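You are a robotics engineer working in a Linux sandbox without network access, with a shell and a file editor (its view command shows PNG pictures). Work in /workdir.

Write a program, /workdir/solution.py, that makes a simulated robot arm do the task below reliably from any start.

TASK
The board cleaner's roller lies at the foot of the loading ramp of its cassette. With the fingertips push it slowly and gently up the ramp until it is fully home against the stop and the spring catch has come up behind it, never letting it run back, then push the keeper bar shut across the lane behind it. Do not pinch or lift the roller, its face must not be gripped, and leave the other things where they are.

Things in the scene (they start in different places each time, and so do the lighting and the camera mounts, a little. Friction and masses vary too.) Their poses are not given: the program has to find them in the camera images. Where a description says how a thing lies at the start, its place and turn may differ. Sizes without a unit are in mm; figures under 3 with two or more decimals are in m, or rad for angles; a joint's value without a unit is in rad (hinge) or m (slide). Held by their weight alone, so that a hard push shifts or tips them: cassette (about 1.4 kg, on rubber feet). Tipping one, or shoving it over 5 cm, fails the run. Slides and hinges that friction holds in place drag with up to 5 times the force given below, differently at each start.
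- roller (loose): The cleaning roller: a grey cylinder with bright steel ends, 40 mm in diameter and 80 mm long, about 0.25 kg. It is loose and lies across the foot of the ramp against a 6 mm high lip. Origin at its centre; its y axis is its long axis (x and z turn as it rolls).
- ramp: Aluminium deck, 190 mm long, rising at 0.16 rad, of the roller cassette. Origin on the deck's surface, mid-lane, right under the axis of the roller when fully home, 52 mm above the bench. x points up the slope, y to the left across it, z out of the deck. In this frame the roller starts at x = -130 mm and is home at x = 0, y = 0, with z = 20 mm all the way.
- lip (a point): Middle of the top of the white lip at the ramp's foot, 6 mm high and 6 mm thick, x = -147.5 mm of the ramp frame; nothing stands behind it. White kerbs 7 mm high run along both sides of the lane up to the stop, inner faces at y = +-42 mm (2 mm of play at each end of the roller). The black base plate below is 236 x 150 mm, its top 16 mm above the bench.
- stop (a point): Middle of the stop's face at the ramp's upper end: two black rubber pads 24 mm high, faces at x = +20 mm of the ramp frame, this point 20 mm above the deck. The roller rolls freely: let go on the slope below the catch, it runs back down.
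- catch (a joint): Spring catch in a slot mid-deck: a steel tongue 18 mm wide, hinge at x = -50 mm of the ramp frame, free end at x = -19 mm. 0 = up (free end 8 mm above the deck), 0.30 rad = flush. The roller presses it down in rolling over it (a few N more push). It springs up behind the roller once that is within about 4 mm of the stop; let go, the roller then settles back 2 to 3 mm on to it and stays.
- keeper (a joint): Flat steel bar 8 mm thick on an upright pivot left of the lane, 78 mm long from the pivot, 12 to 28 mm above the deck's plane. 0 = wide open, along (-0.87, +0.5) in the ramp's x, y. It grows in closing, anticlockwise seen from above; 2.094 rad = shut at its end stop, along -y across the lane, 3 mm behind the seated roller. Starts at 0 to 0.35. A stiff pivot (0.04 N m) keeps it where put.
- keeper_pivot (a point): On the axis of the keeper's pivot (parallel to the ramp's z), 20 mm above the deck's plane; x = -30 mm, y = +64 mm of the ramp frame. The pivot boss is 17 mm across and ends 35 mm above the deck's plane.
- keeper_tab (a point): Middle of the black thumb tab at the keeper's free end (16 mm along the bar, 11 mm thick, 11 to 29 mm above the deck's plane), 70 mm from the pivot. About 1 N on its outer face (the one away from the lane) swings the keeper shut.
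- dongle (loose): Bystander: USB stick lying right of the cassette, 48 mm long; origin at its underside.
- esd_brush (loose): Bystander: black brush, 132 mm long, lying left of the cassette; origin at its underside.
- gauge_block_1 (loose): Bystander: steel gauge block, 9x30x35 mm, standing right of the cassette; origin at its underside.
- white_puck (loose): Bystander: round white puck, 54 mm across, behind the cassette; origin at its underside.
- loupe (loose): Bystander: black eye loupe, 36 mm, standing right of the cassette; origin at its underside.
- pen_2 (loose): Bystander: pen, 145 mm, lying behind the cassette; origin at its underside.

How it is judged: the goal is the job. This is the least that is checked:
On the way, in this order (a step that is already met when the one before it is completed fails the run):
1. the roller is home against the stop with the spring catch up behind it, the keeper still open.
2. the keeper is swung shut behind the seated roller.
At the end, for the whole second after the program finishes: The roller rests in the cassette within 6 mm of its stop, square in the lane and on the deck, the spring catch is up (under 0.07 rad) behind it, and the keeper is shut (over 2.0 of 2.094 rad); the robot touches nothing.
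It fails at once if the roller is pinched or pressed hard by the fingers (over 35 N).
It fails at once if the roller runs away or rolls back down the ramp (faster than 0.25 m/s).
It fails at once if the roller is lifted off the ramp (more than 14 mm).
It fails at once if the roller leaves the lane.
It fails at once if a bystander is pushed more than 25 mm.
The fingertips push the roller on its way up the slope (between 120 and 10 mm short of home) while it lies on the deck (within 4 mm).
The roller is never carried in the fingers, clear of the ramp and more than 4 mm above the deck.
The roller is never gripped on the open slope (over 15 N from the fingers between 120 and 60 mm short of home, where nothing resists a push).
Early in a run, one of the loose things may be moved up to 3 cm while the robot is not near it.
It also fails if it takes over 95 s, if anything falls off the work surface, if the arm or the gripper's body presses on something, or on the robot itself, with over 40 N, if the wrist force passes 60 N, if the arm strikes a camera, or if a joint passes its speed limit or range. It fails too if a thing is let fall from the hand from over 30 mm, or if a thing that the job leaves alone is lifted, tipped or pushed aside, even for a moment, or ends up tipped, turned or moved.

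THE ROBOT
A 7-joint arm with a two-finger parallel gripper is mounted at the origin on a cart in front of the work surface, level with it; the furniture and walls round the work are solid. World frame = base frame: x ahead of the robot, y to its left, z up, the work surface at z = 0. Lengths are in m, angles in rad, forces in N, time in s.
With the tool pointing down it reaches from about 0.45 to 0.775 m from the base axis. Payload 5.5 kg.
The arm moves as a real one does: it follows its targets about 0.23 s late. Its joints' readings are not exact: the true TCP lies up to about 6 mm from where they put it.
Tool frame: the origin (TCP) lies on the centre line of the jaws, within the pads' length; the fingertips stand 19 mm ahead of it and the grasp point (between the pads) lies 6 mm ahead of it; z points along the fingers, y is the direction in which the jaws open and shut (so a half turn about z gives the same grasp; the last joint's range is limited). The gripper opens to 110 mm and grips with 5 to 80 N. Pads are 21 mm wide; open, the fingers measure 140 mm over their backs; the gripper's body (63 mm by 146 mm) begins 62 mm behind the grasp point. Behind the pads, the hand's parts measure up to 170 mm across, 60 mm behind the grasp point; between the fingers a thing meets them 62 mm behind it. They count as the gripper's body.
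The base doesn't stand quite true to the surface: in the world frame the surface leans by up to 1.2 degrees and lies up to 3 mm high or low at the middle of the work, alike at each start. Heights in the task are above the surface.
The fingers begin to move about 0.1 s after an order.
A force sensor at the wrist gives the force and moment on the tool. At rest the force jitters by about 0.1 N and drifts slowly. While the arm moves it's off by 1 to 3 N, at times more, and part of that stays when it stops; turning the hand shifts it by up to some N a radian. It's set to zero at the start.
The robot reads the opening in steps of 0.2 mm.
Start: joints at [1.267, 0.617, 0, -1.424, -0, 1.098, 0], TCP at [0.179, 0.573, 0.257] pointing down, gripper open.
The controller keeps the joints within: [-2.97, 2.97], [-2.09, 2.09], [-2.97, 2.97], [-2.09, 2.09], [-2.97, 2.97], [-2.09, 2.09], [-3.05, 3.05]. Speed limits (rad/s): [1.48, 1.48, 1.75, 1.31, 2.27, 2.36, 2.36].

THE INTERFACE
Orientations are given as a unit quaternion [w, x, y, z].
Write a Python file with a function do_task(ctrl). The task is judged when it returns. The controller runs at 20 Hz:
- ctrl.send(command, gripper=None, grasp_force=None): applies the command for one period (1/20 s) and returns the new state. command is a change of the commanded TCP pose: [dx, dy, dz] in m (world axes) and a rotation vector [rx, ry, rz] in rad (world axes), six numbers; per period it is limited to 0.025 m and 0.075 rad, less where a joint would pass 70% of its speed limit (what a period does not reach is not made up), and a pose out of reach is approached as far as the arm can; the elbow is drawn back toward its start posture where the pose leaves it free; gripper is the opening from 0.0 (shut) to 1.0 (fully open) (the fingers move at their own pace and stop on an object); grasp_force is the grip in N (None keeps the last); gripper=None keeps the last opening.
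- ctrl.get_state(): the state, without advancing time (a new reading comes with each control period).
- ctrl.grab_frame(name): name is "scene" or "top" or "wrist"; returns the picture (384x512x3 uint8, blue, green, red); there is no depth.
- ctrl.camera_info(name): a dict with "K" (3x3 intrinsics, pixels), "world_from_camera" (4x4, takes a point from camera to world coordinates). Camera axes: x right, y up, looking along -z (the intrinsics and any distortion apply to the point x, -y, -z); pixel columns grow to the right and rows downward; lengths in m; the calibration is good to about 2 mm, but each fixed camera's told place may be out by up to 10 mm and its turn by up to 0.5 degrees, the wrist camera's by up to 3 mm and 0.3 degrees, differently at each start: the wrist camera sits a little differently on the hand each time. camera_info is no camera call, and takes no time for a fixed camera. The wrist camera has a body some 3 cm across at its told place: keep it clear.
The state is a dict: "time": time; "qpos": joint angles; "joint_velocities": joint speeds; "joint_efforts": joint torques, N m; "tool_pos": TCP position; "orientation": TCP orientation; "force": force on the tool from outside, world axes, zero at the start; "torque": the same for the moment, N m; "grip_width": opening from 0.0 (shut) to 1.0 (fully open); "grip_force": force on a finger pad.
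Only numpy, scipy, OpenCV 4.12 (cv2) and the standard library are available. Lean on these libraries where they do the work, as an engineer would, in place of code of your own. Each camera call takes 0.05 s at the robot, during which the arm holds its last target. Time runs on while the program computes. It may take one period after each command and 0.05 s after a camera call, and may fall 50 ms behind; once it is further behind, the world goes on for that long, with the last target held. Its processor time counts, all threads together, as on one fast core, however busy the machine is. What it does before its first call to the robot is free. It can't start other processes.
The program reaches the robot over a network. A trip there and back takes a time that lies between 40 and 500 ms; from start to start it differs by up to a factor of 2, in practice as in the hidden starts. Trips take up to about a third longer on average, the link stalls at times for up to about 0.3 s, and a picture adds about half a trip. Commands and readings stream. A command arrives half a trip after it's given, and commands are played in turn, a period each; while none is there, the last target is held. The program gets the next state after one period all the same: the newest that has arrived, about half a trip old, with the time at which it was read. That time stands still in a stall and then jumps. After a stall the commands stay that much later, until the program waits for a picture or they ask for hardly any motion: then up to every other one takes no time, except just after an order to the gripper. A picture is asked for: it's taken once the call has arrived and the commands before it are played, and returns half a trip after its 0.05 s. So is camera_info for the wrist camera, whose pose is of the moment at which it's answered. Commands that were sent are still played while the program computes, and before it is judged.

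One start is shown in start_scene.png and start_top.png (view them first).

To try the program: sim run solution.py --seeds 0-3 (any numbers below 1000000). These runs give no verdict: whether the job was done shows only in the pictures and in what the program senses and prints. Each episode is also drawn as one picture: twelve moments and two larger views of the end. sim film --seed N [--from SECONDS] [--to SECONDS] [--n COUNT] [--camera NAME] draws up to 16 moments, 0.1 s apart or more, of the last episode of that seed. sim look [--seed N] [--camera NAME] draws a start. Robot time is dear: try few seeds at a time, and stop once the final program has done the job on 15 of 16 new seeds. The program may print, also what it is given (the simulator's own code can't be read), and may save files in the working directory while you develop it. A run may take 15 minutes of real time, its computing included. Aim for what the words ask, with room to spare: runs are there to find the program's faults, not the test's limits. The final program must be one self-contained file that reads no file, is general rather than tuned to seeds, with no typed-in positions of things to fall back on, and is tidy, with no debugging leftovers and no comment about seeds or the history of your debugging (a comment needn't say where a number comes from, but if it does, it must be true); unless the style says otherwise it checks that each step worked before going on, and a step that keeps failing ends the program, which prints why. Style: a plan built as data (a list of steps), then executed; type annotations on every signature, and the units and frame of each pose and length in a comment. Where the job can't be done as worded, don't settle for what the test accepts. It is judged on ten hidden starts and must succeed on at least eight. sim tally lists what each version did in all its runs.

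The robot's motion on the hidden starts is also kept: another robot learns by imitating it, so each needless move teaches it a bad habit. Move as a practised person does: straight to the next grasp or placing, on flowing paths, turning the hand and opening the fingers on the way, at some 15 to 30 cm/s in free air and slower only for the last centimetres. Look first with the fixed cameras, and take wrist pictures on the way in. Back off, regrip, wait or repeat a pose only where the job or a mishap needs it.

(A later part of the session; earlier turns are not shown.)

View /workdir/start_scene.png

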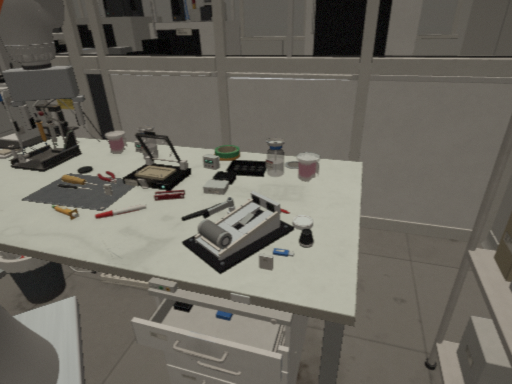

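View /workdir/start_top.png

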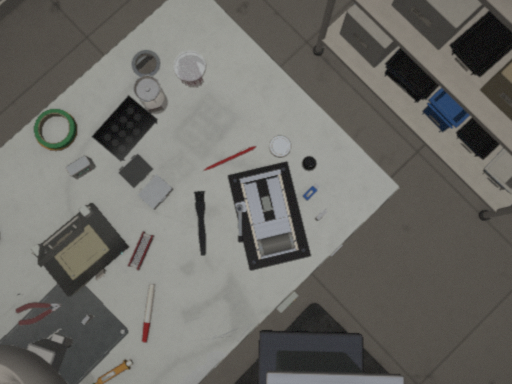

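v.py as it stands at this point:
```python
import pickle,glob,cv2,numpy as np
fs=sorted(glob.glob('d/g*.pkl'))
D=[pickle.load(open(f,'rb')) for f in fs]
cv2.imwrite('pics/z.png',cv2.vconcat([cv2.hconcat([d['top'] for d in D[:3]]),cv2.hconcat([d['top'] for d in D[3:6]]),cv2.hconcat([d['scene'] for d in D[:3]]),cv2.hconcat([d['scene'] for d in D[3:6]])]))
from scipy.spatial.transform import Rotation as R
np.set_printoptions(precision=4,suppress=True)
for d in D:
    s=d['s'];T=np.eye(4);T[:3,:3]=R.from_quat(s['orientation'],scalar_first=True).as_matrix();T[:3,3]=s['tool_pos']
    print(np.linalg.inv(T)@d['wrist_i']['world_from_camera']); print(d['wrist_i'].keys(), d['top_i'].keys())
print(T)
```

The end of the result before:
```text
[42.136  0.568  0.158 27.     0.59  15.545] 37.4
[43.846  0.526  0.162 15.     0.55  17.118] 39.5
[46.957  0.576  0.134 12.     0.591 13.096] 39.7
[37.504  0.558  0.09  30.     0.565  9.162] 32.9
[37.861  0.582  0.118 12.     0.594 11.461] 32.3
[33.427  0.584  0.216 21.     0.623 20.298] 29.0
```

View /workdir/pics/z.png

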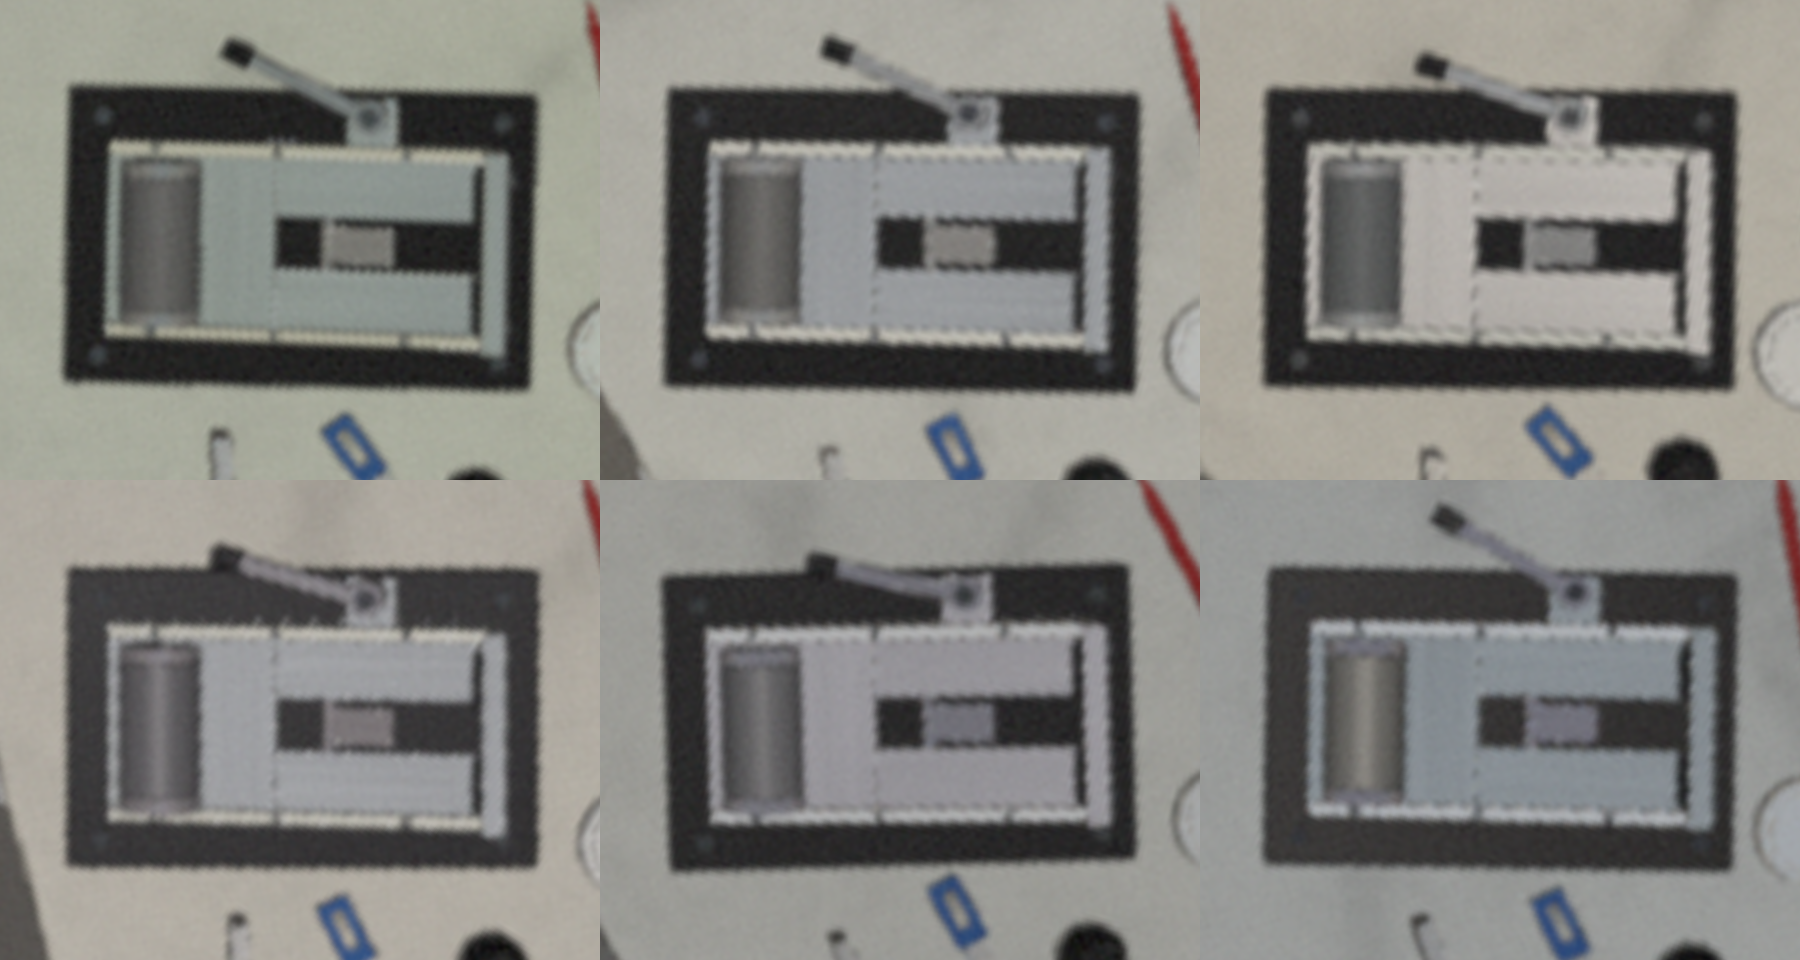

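```bash
cd /workdir; sed '/^if __name__/,$d' co.py > ex.py; cat >> ex.py <<'E'
import pickle, time
from scipy.spatial.transform import Rotation as R
def do_task(ctrl):
    s=ctrl.get_state(); p=s['tool_pos'].copy(); r=R.from_quat(s['orientation'],scalar_first=True)
    top=ctrl.grab_frame('top'); ti=ctrl.camera_info('top')
    v,x,y,yaw=coarse(top,ti)[0]
    Rr=R.from_euler('ZY',[yaw,-.16]); o=np.array([x+.058*np.cos(yaw),y+.058*np.sin(yaw),.052])
    log=[];shots=[]
    def go(q,rq,T,g=None):
        nonlocal p,r
        p0,r0=p,r; n=int(T*20); w=(rq*r0.inv()).as_rotvec()
        for i in range(1,n+1):
            u=i/n;u=u*u*(3-2*u); pn=p0+(q-p0)*u; rn=R.from_rotvec(w*u)*r0
            s=ctrl.send(np.r_[pn-p,(rn*r.inv()).as_rotvec()],gripper=g); p,r=pn,rn; log.append((p,s))
        for i in range(12): s=ctrl.send(np.zeros(6)); log.append((p,s))
        im=ctrl.grab_frame('wrist'); inf=ctrl.camera_info('wrist'); s=ctrl.get_state()
        shots.append(dict(im=im,info=inf,s=s,scene=ctrl.grab_frame('scene'),scene_i=ctrl.camera_info('scene')))
        print(np.round(s['time'],2),np.round((s['tool_pos']-p)*1e3,2),np.round(s['qpos'],2),np.round(s['force'],2),s['grip_width'])
    down=R.from_euler('Y',np.pi)
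    V=R.from_euler('Z',yaw)*down; N=Rr*down
    go(o+Rr.apply([-.10,0,.13]),V,2.8,.3)
    go(o+Rr.apply([-.14,0,.085]),V,1.)
    go(o+Rr.apply([-.165,0,.065]),N,1.)
    go(o+Rr.apply([-.03,0,.07]),N,1.2,0.)
    go(o+Rr.apply([-.06,.09,.08]),N,1.2,1.)
    pickle.dump(dict(shots=shots,log=log,o=o,yaw=yaw),open(f'/workdir/d/e_{int(x*1000)}_{int(y*1000)}.pkl','wb'))
E
sim run ex.py --seeds 1,3; ls d
```

```text
seed 1: ran (19.79 s, 0.18 s of it while the program computed)
  peaks (forces smoothed over 0.04 s; joint_speed as a share of its limit): {'wrist_N': 1.03, 'joint_speed': 0.34}
  printed:
    4.88 [0.01 0.   0.  ] [ 0.35  0.61 -0.14 -1.72  0.11  0.81 -0.31] [-2.46 -0.3   0.04] 0.3
    7.91 [-0.    0.02  0.02] [ 0.3   0.65 -0.08 -1.84  0.08  0.66 -0.3 ] [-2.22 -0.64  0.05] 0.3
    10.94 [-0.02 -0.01  0.  ] [ 0.19  0.62  0.01 -2.02  0.11  0.35 -0.38] [-2.61 -0.71 -0.1 ] 0.3
    14.41 [-0.01  0.    0.  ] [ 0.27  0.76 -0.01 -1.62  0.07  0.61 -0.26] [-2.83 -0.6  -0.63] 0.004
    17.81 [0.02 0.02 0.02] [ 0.43  0.68 -0.02 -1.76  0.04  0.55 -0.08] [-2.64 -0.71 -0.19] 1.0
seed 3: ran (20.16 s, 0.17 s of it while the program computed)
  peaks (forces smoothed over 0.04 s; joint_speed as a share of its limit): {'wrist_N': 0.97, 'joint_speed': 0.38}
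  printed:
    4.88 [-0.   -0.01 -0.01] [ 0.24  0.58 -0.16 -1.79  0.13  0.78 -0.51] [-0.02 -0.77  0.03] 0.3
    8.02 [ 0.01 -0.    0.01] [ 0.17  0.62 -0.1  -1.89  0.1   0.63 -0.51] [ 0.35 -0.69  0.1 ] 0.3
    11.14 [ 0.02 -0.03 -0.  ] [-0.01  0.6   0.04 -2.06  0.16  0.34 -0.65] [ 0.39 -0.75 -0.24] 0.3
    14.58 [0.01 0.   0.  ] [ 0.14  0.72  0.   -1.7   0.11  0.58 -0.46] [ 0.22 -0.64 -0.02] 0.004
    18.08 [ 0.01 -0.01 -0.  ] [ 0.29  0.62  0.   -1.88  0.08  0.49 -0.3 ] [ 0.4  -0.64  0.18] 1.0
seed 1 drawn, picture: /workdir/pics/film_8_1.png
seed 3 drawn, picture: /workdir/pics/film_8_3.png
2 run
e_558_90.pkl
e_568_158.pkl
g0_4313.pkl
g1_7561.pkl
g2_4867.pkl
g3_7359.pkl
g4_5826.pkl
g5_837.pkl
```

```bash
cd /workdir; cat > v.py <<'E'
import pickle,glob,cv2,numpy as np
d=pickle.load(open('d/e_568_158.pkl','rb'))
S=d['shots']; e=pickle.load(open('d/e_558_90.pkl','rb'))['shots']
u=lambda a:cv2.resize(a,None,fx=1.8,fy=1.8,interpolation=cv2.INTER_CUBIC)
cv2.imwrite('pics/z.png',cv2.vconcat([cv2.hconcat([u(S[0]['im']),u(S[1]['im'])]),cv2.hconcat([u(S[2]['im']),u(S[3]['im'])]),cv2.hconcat([u(S[4]['im']),u(e[0]['im'])])]))
c=lambda a:cv2.resize(a[60:280,130:330],None,fx=4,fy=4,interpolation=cv2.INTER_CUBIC)
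cv2.imwrite('pics/z2.png',cv2.hconcat([c(S[2]['scene']),c(S[3]['scene'])]))
np.set_printoptions(precision=3,suppress=True)
for p,s in d['log'][:75:2]: print(round(s['time'],3),p,s['tool_pos'],s['force'])
E
python3 v.py
```

View /workdir/pics/z.png

View /workdir/pics/z2.png

```text
0.592 [0.18  0.572 0.256] [0.179 0.573 0.256] [-0.124 -0.055 -0.037]
0.675 [0.182 0.569 0.256] [0.179 0.573 0.257] [-0.196  0.021 -0.097]
0.808 [0.187 0.563 0.254] [0.179 0.573 0.257] [0.043 0.011 0.068]
0.883 [0.194 0.554 0.253] [0.179 0.573 0.257] [-0.026  0.092 -0.159]
0.933 [0.203 0.542 0.25 ] [0.179 0.573 0.257] [-0.103  0.226 -0.021]
1.067 [0.213 0.528 0.247] [0.18  0.572 0.257] [-0.082  0.154 -0.031]
1.158 [0.225 0.512 0.244] [0.18  0.572 0.256] [-0.733  0.316 -0.207]
1.258 [0.238 0.494 0.24 ] [0.182 0.569 0.256] [-0.435  1.166 -0.041]
1.392 [0.253 0.475 0.236] [0.187 0.563 0.254] [ 0.062  0.867 -0.023]
1.408 [0.269 0.454 0.232] [0.188 0.561 0.254] [-0.043  0.897 -0.023]
1.508 [0.285 0.433 0.227] [0.195 0.553 0.252] [-0.681  0.841  0.391]
1.683 [0.302 0.41  0.223] [0.211 0.532 0.248] [-1.006  0.576  0.141]
1.8 [0.32  0.387 0.218] [0.224 0.514 0.244] [-1.361  1.144  1.304]
1.9 [0.337 0.363 0.213] [0.238 0.497 0.241] [-0.328  0.779  1.067]
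1.933 [0.355 0.339 0.208] [0.242 0.491 0.239] [ 0.471  0.793 -0.311]
2.108 [0.373 0.316 0.203] [0.269 0.456 0.232] [-1.44   0.719 -0.361]
2.2 [0.391 0.293 0.198] [0.284 0.436 0.228] [ 0.058  0.958 -1.19 ]
2.275 [0.408 0.27  0.194] [0.296 0.42  0.225] [0.518 0.365 0.941]
2.375 [0.424 0.248 0.189] [0.314 0.397 0.22 ] [-0.9    0.226  0.928]
2.5 [0.44  0.228 0.185] [0.336 0.368 0.214] [-0.246  0.376  0.162]
2.592 [0.454 0.208 0.181] [0.352 0.346 0.209] [-0.984  0.682  0.046]
2.7 [0.468 0.191 0.177] [0.371 0.321 0.204] [-1.172 -1.644  0.991]
2.783 [0.48  0.175 0.174] [0.385 0.302 0.2  ] [-1.205 -0.197  1.97 ]
2.867 [0.49  0.161 0.171] [0.4   0.283 0.196] [-1.221  0.354 -0.317]
2.983 [0.499 0.149 0.168] [0.419 0.257 0.191] [-2.296 -0.8   -0.402]
3.042 [0.506 0.14  0.166] [0.428 0.245 0.188] [-1.873 -1.833 -0.65 ]
3.142 [0.51  0.134 0.165] [0.443 0.225 0.184] [-1.788 -1.025  0.213]
3.292 [0.513 0.131 0.164] [0.464 0.197 0.178] [-1.068  0.015 -1.02 ]
3.392 [0.513 0.13  0.164] [0.476 0.181 0.175] [-1.466 -1.624 -0.291]
3.467 [0.513 0.13  0.164] [0.484 0.17  0.173] [-1.823 -0.917  0.02 ]
3.567 [0.513 0.13  0.164] [0.494 0.157 0.17 ] [-2.662 -1.287 -1.362]
3.667 [0.513 0.13  0.164] [0.501 0.147 0.168] [-2.347 -0.94  -0.821]
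3.8 [0.513 0.13  0.164] [0.508 0.137 0.166] [-1.277 -1.321 -0.099]
3.9 [0.513 0.13  0.164] [0.511 0.133 0.165] [-2.517 -0.895 -0.156]
5.433 [0.513 0.13  0.164] [0.513 0.13  0.164] [-2.306 -0.494 -0.03 ]
5.542 [0.512 0.129 0.161] [0.513 0.13  0.164] [-2.284 -0.304  0.112]
5.6 [0.509 0.128 0.156] [0.513 0.13  0.164] [-2.562 -0.424 -0.079]
5.733 [0.505 0.126 0.15 ] [0.513 0.13  0.164] [-2.427 -0.48  -0.016]
```

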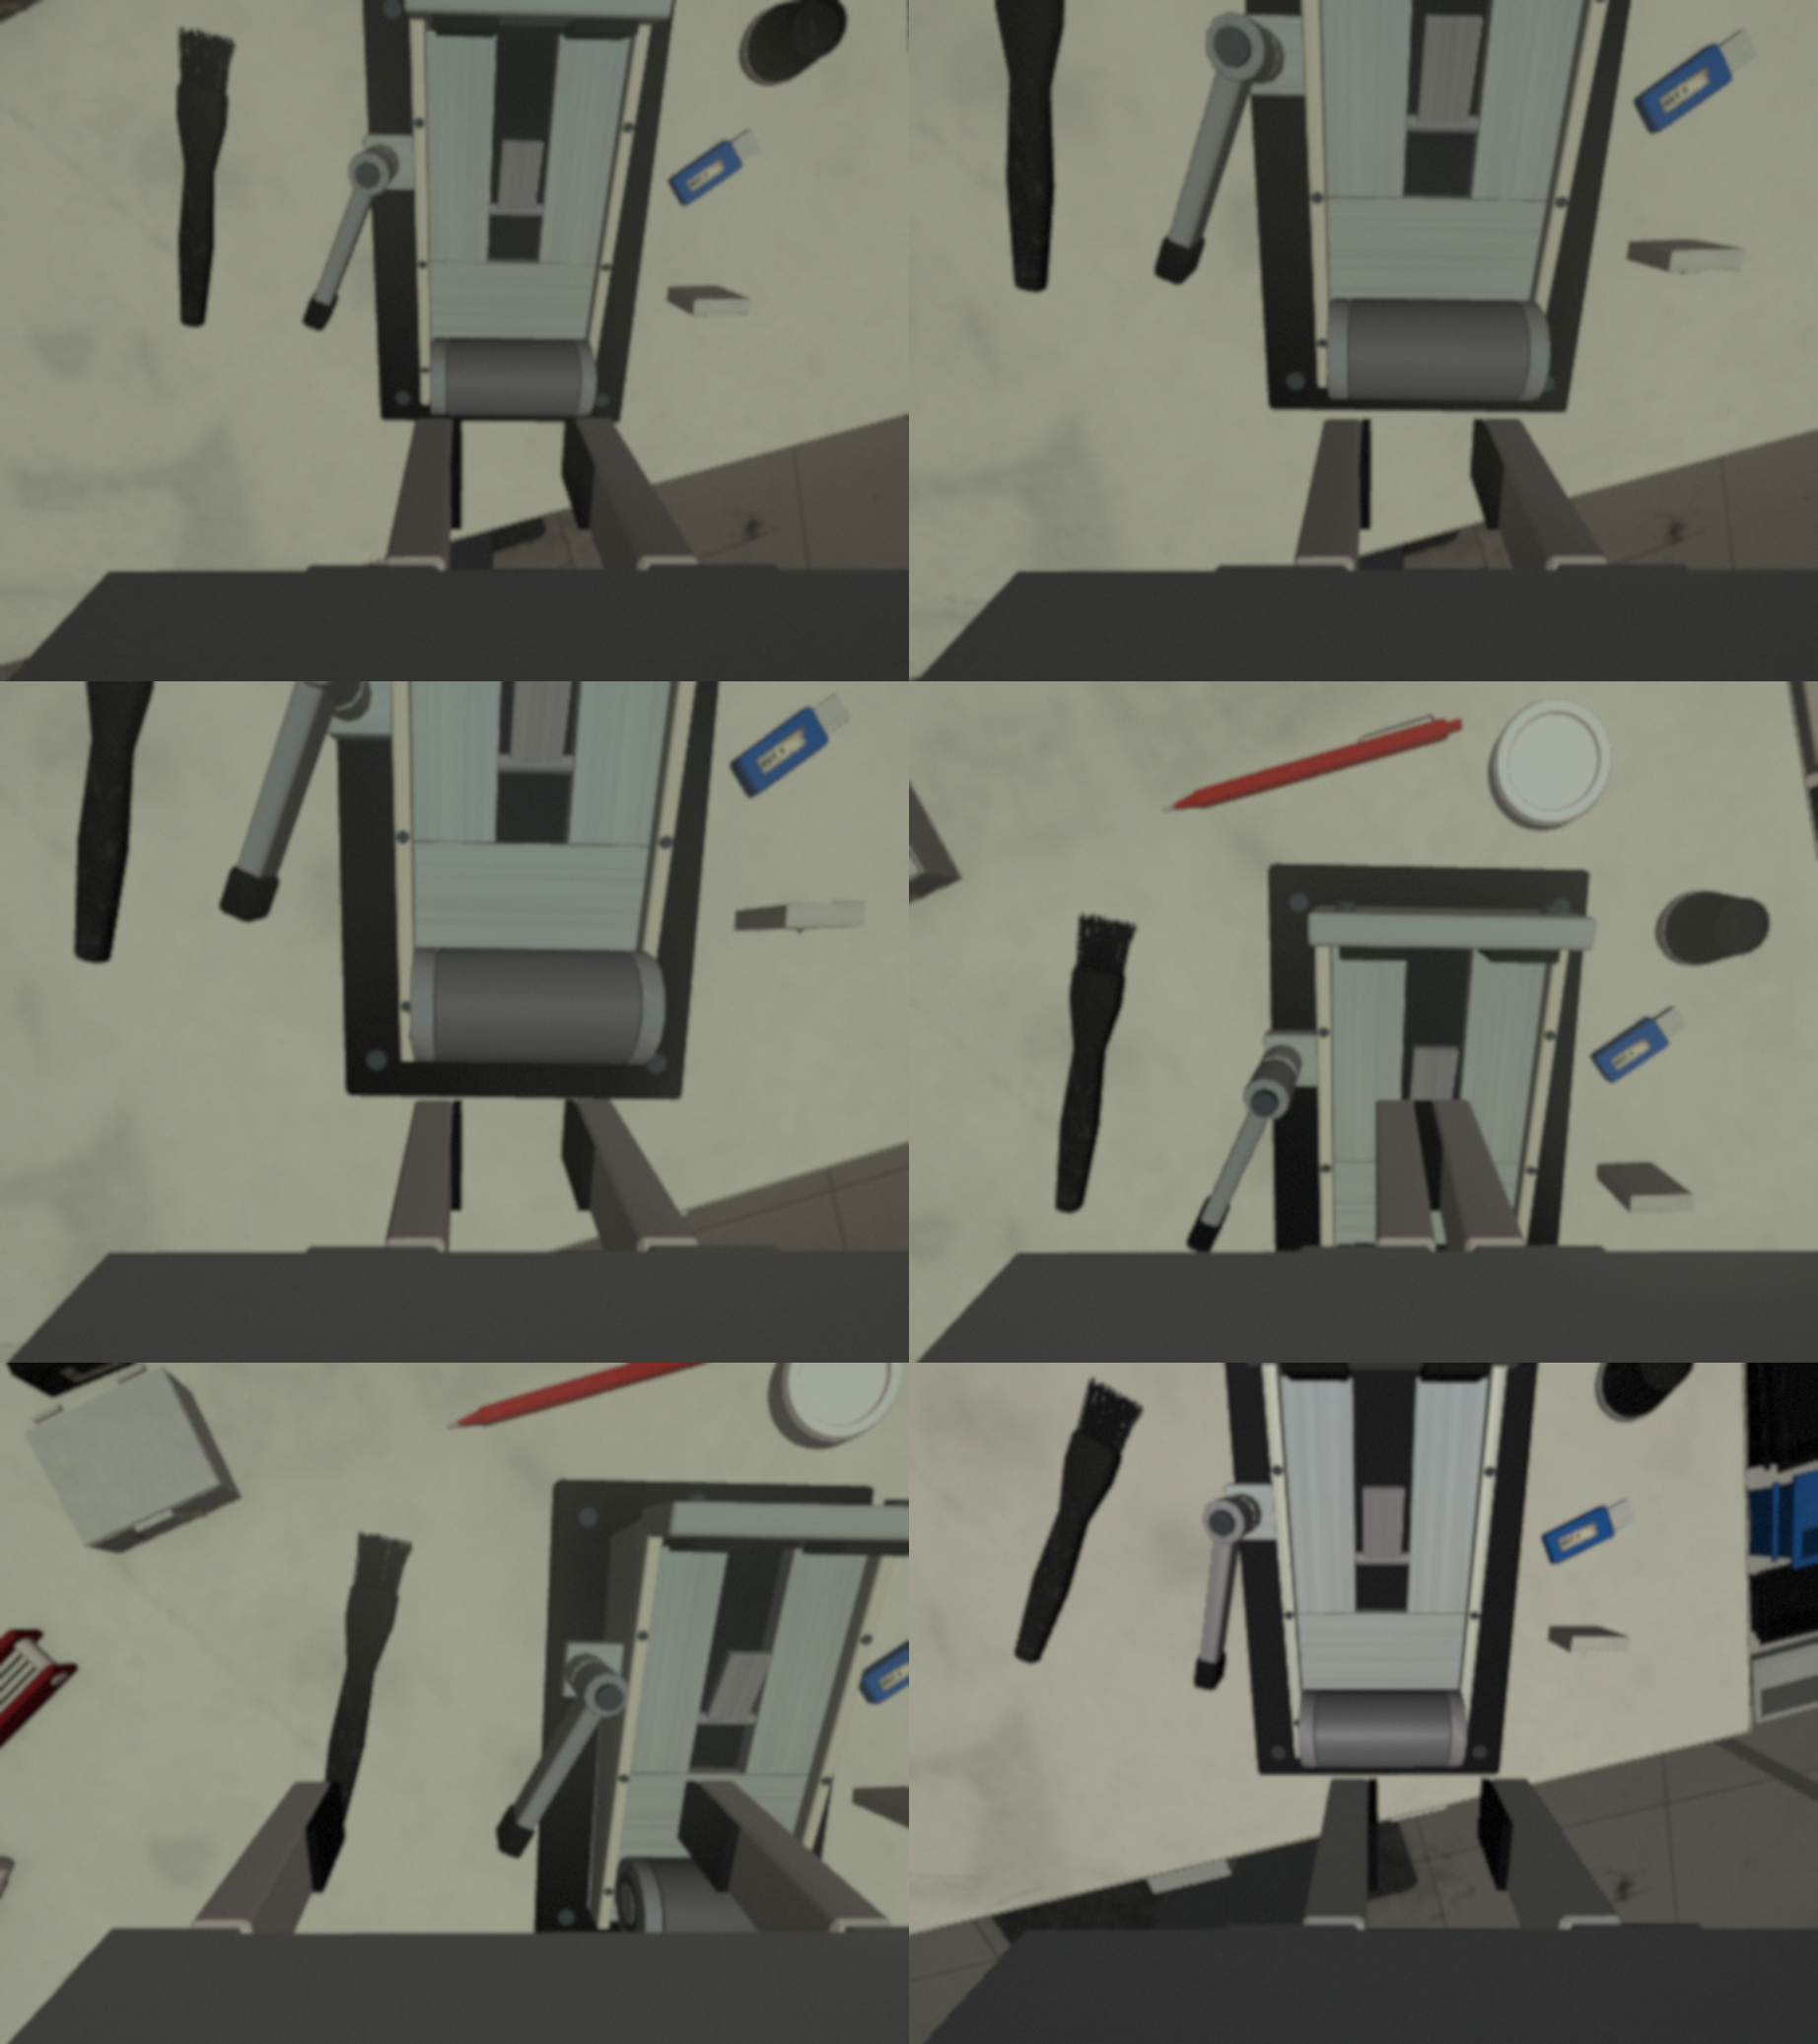

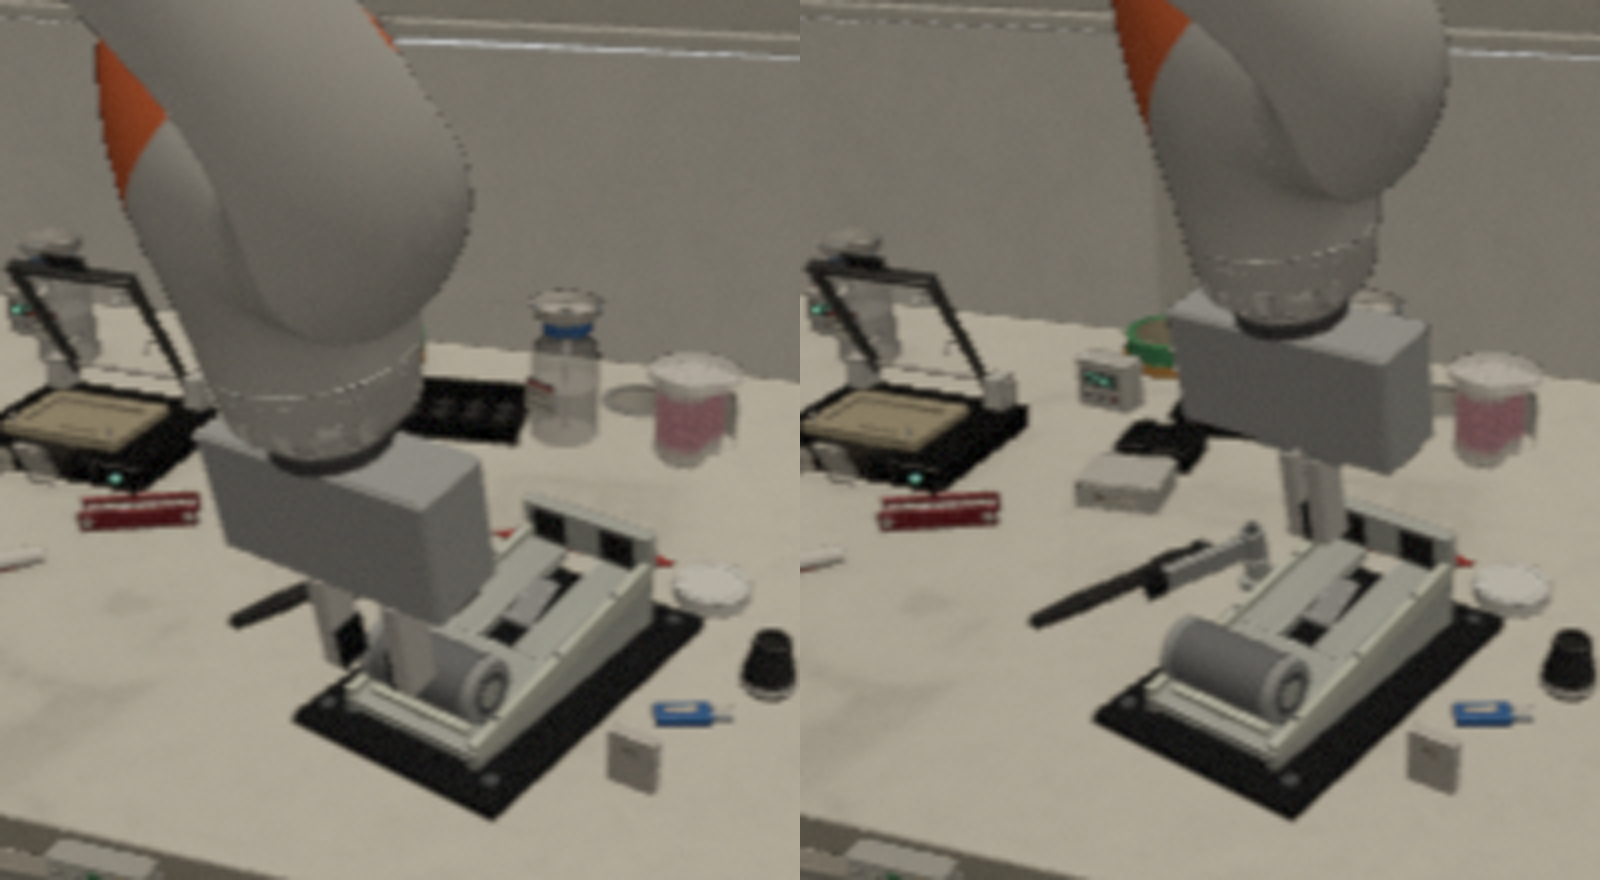

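```bash
cd /workdir; cat > cal.py <<'E'
import pickle,glob,cv2,numpy as np
from scipy.spatial.transform import Rotation as R
from scipy.optimize import least_squares
from scipy.ndimage import map_coordinates
np.set_printoptions(precision=2,suppress=True,linewidth=150)
A=.16
def lev(X,y,Z): return [X*np.cos(A)+Z*np.sin(A),y,-X*np.sin(A)+Z*np.cos(A)]
names=dict(pc=-58,kw=48,sw=12,s0=-72,ce=-19,pad=20,hw=75)
def edges(m):
    E=[] # dark on the left going from a to b (seen from above)
    x0,x1=m['pc']-118,m['pc']+118; h=m['hw']
    E+=[(lev(x0+5,h,-36),lev(-65,h,-36),-1),(lev(-5,h,-36),lev(x1-5,h,-36),-1),(lev(x0+5,-h,-36),lev(x1-5,-h,-36),1)]
    E+=[(lev(x0,-70,-36),lev(x0,70,-36),-1),(lev(x1,-70,-36),lev(x1,70,-36),1)]
    k=m['kw']; E+=[([-105,k,7],[-55,k,7],1),([-105,-k,7],[15,-k,7],-1)]
    E+=[([-105,42,7],[15,42,7],-1),([-105,-42,7],[15,-42,7],1)]
    s=m['sw']; E+=[([-68,s,0],[-56,s,0],-1),([-15,s,0],[15,s,0],-1),([-68,-s,0],[-56,-s,0],1),([-15,-s,0],[15,-s,0],1)]
    E+=[([m['s0'],-9,0],[m['s0'],9,0],-1),([m['ce'],-7,8],[m['ce'],7,8],-1)]
    return E
def samples(m):
    P=[];T=[];I=[]
    for i,((a,b,s),(a0,b0,_)) in enumerate(zip(edges(m),edges(names))):
        a,b=np.array(a,float),np.array(b,float); n=max(5,int(np.linalg.norm(np.subtract(b0,a0))/4))
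        P.append(a+np.linspace(0,1,n)[:,None]*(b-a)); T.append(np.tile(s*(b-a)/np.linalg.norm(b-a),(n,1))); I+=[i]*n
    return np.vstack(P)/1e3,np.vstack(T),np.array(I)
def project(K,C,P):
    T=np.linalg.inv(C); c=(P@T[:3,:3].T+T[:3,3])*[1,-1,-1]; u=c@K.T; return u[...,:2]/u[...,2:]
def pose(p):
    T=np.eye(4); T[:3,:3]=(R.from_rotvec([p[4],p[5],0])*R.from_euler('ZY',[p[3],-A])).as_matrix(); T[:3,3]=p[:3]; return T
def match(g,uv,n,rng):
    t=np.arange(-rng,rng+.01,.25); q=uv[:,None]+t[None,:,None]*n[:,None]
    f=lambda q:map_coordinates(g,[q[...,1],q[...,0]],order=1,mode='nearest')
    d=f(q-.7*n[:,None])-f(q+.7*n[:,None]); j=d.argmax(1); v=d.max(1)
    w=np.clip(d-.6*v[:,None],0,None)*(abs(t[None]-t[j][:,None])<1.6); off=(w*t).sum(1)/(w.sum(1)+1e-9)
    return uv+off[:,None]*n,(v>6)&(j>0)&(j<len(t)-1)&(uv[:,0]>4)&(uv[:,0]<508)&(uv[:,1]>4)&(uv[:,1]<232)
def normals(K,C,P,T):
    uv=project(K,C,P); t=project(K,C,P+T*1e-3)-uv; t/=np.linalg.norm(t,axis=1)[:,None]
    return uv,np.c_[t[:,1],-t[:,0]]
if __name__=='__main__':
  ims=[]
  for f in ['d/e_568_158.pkl','d/e_558_90.pkl']:
    d=pickle.load(open(f,'rb')); S=d['shots'][:4]; K=S[0]['info']['K']
    G=[cv2.GaussianBlur(cv2.cvtColor(s['im'],6).astype(float),(0,0),.6) for s in S]
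    m=dict(names); ks=list(m)
    p=np.r_[d['o'],d['yaw'],0,0]
    # brute force
    P,T,I=samples(m); best=[]
    gb=cv2.GaussianBlur(G[0],(0,0),2.5); gx=np.gradient(gb,axis=1); gy=np.gradient(gb,axis=0)
    for dx in np.arange(-.024,.025,.002):
      for dy in np.arange(-.024,.025,.002):
        for da in (-.03,0,.03):
          q=p+[dx,dy,0,da,0,0]; uv,n=normals(K,np.linalg.inv(pose(q))@S[0]['info']['world_from_camera'],P,T)
          u=np.clip(uv.round().astype(int),0,[511,383]); best.append((-(gx[u[:,1],u[:,0]]*n[:,0]+gy[u[:,1],u[:,0]]*n[:,1]).sum(),tuple(q)))
    p=np.array(max(best)[1]); print('shift',(p[:3]-d['o'])*1e3)
    x=np.r_[np.tile(p,4),[m[k] for k in ks]]
    for rng in (5,4,3,2,2):
        m=dict(zip(ks,x[24:])); P,T,I=samples(m); M=[]
        for i,s in enumerate(S):
            uv,n=normals(K,np.linalg.inv(pose(x[6*i:6*i+6]))@s['info']['world_from_camera'],P,T); M.append((*match(G[i],uv,n,rng),n))
        def res(x):
            P,_,_=samples(dict(zip(ks,x[24:]))); r=[]
            for i,s in enumerate(S):
                q,ok,n=M[i]; r.append(((project(K,np.linalg.inv(pose(x[6*i:6*i+6]))@s['info']['world_from_camera'],P)-q)*n).sum(1)*ok)
                r.append((x[6*i:6*i+6]-x[:6])*[500,500,500,100,200,200])
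            return np.r_[np.concatenate(r),(x[24:]-list(names.values()))*.01]
        o=least_squares(res,x,loss='cauchy',f_scale=.4,x_scale=np.r_[[1e-3]*24,[1]*len(ks)]); x=o.x
    print({k:round(float(v),2) for k,v in zip(ks,x[24:])}); print(x[:24].reshape(4,6)*1e3)
    r=res(x)
    for i in range(4):
        rr=r[i*(len(P)+6):][:len(P)]; ok=M[i][1]; print(np.array([np.median(rr[ok&(I==j)]) if (ok&(I==j)).any() else np.nan for j in range(I.max()+1)]))
    for i in (0,3):
        im=cv2.resize(S[i]['im'],None,fx=3,fy=3,interpolation=cv2.INTER_CUBIC)
        C=np.linalg.inv(pose(x[6*i:6*i+6]))@S[i]['info']['world_from_camera']
        for u in project(K,C,P): cv2.circle(im,tuple(((u+.5)*3).astype(int).tolist()),1,(0,0,255),-1)
        ex=np.array([[-30,64,35],[20,-40,24],[20,40,24],[20,0,0]]+[[-130+20*np.cos(a),y,20+20*np.sin(a)] for a in np.linspace(0,6.28,30) for y in(-40,40)])/1e3
        for u in project(K,C,ex): cv2.circle(im,tuple(((u+.5)*3).astype(int).tolist()),1,(0,255,255),-1)
        ims.append(im[:900,400:1300])
  cv2.imwrite('pics/z.png',cv2.vconcat([cv2.hconcat(ims[:2]),cv2.hconcat(ims[2:])]))
E
python3 cal.py
```

View /workdir/pics/z.png

```text
shift [ 2. -8.  0.]
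{'pc': -46.84, 'kw': 47.31, 'sw': 12.82, 's0': -59.54, 'ce': -2.6, 'pad': 20.0, 'hw': 73.9}
[[607.01 169.92  52.99 453.22  10.11   3.91]
 [610.58 171.48  52.56 453.41  10.25   3.94]
 [610.35 171.79  52.1  454.71  10.32   4.19]
 [608.86 171.14  53.1  453.19  10.46   4.01]]
[-0.03 -0.03 -0.01   nan   nan -0.03  0.02  0.07  0.04  0.11 -0.16  0.09  0.05  0.04  0.1 ]
[-0.     nan -0.01 -0.01   nan  0.03 -0.03  0.09 -0.05 -0.1  -0.31  0.26  0.35   nan   nan]
[ 0.02   nan -0.01   nan   nan  0.1  -0.02  0.02 -0.08 -0.05   nan  0.25   nan   nan   nan]
[  nan  0.11  0.03   nan  0.     nan  0.08  0.06 -0.13   nan -0.26   nan  0.13   nan  0.01]
shift [-4. 14.  0.]
{'pc': -55.55, 'kw': 47.43, 'sw': 12.74, 's0': -73.24, 'ce': -16.36, 'pad': 20.0, 'hw': 73.31}
[[603.19 131.96  55.36 518.99  14.45   5.12]
 [603.28 131.73  54.45 519.48  14.07   5.9 ]
 [602.88 131.98  54.29 521.21  15.14   6.8 ]
 [600.3  130.66  55.24 520.11  14.28   4.83]]
[-0.07 -0.08 -0.04  0.     nan -0.02  0.    0.22  0.13 -0.09 -0.11 -0.04  0.06  0.08 -0.02]
[-0.01   nan -0.01  0.03   nan -0.02 -0.02  0.04 -0.04 -0.02   nan  0.1    nan -0.08   nan]
[ 0.04   nan  0.01 -0.01   nan  0.12 -0.06 -0.02 -0.09  0.1    nan  0.16   nan  0.01   nan]
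[  nan  0.13  0.07   nan -0.02   nan  0.08 -0.09 -0.12   nan -0.26   nan  0.11   nan   nan]
```

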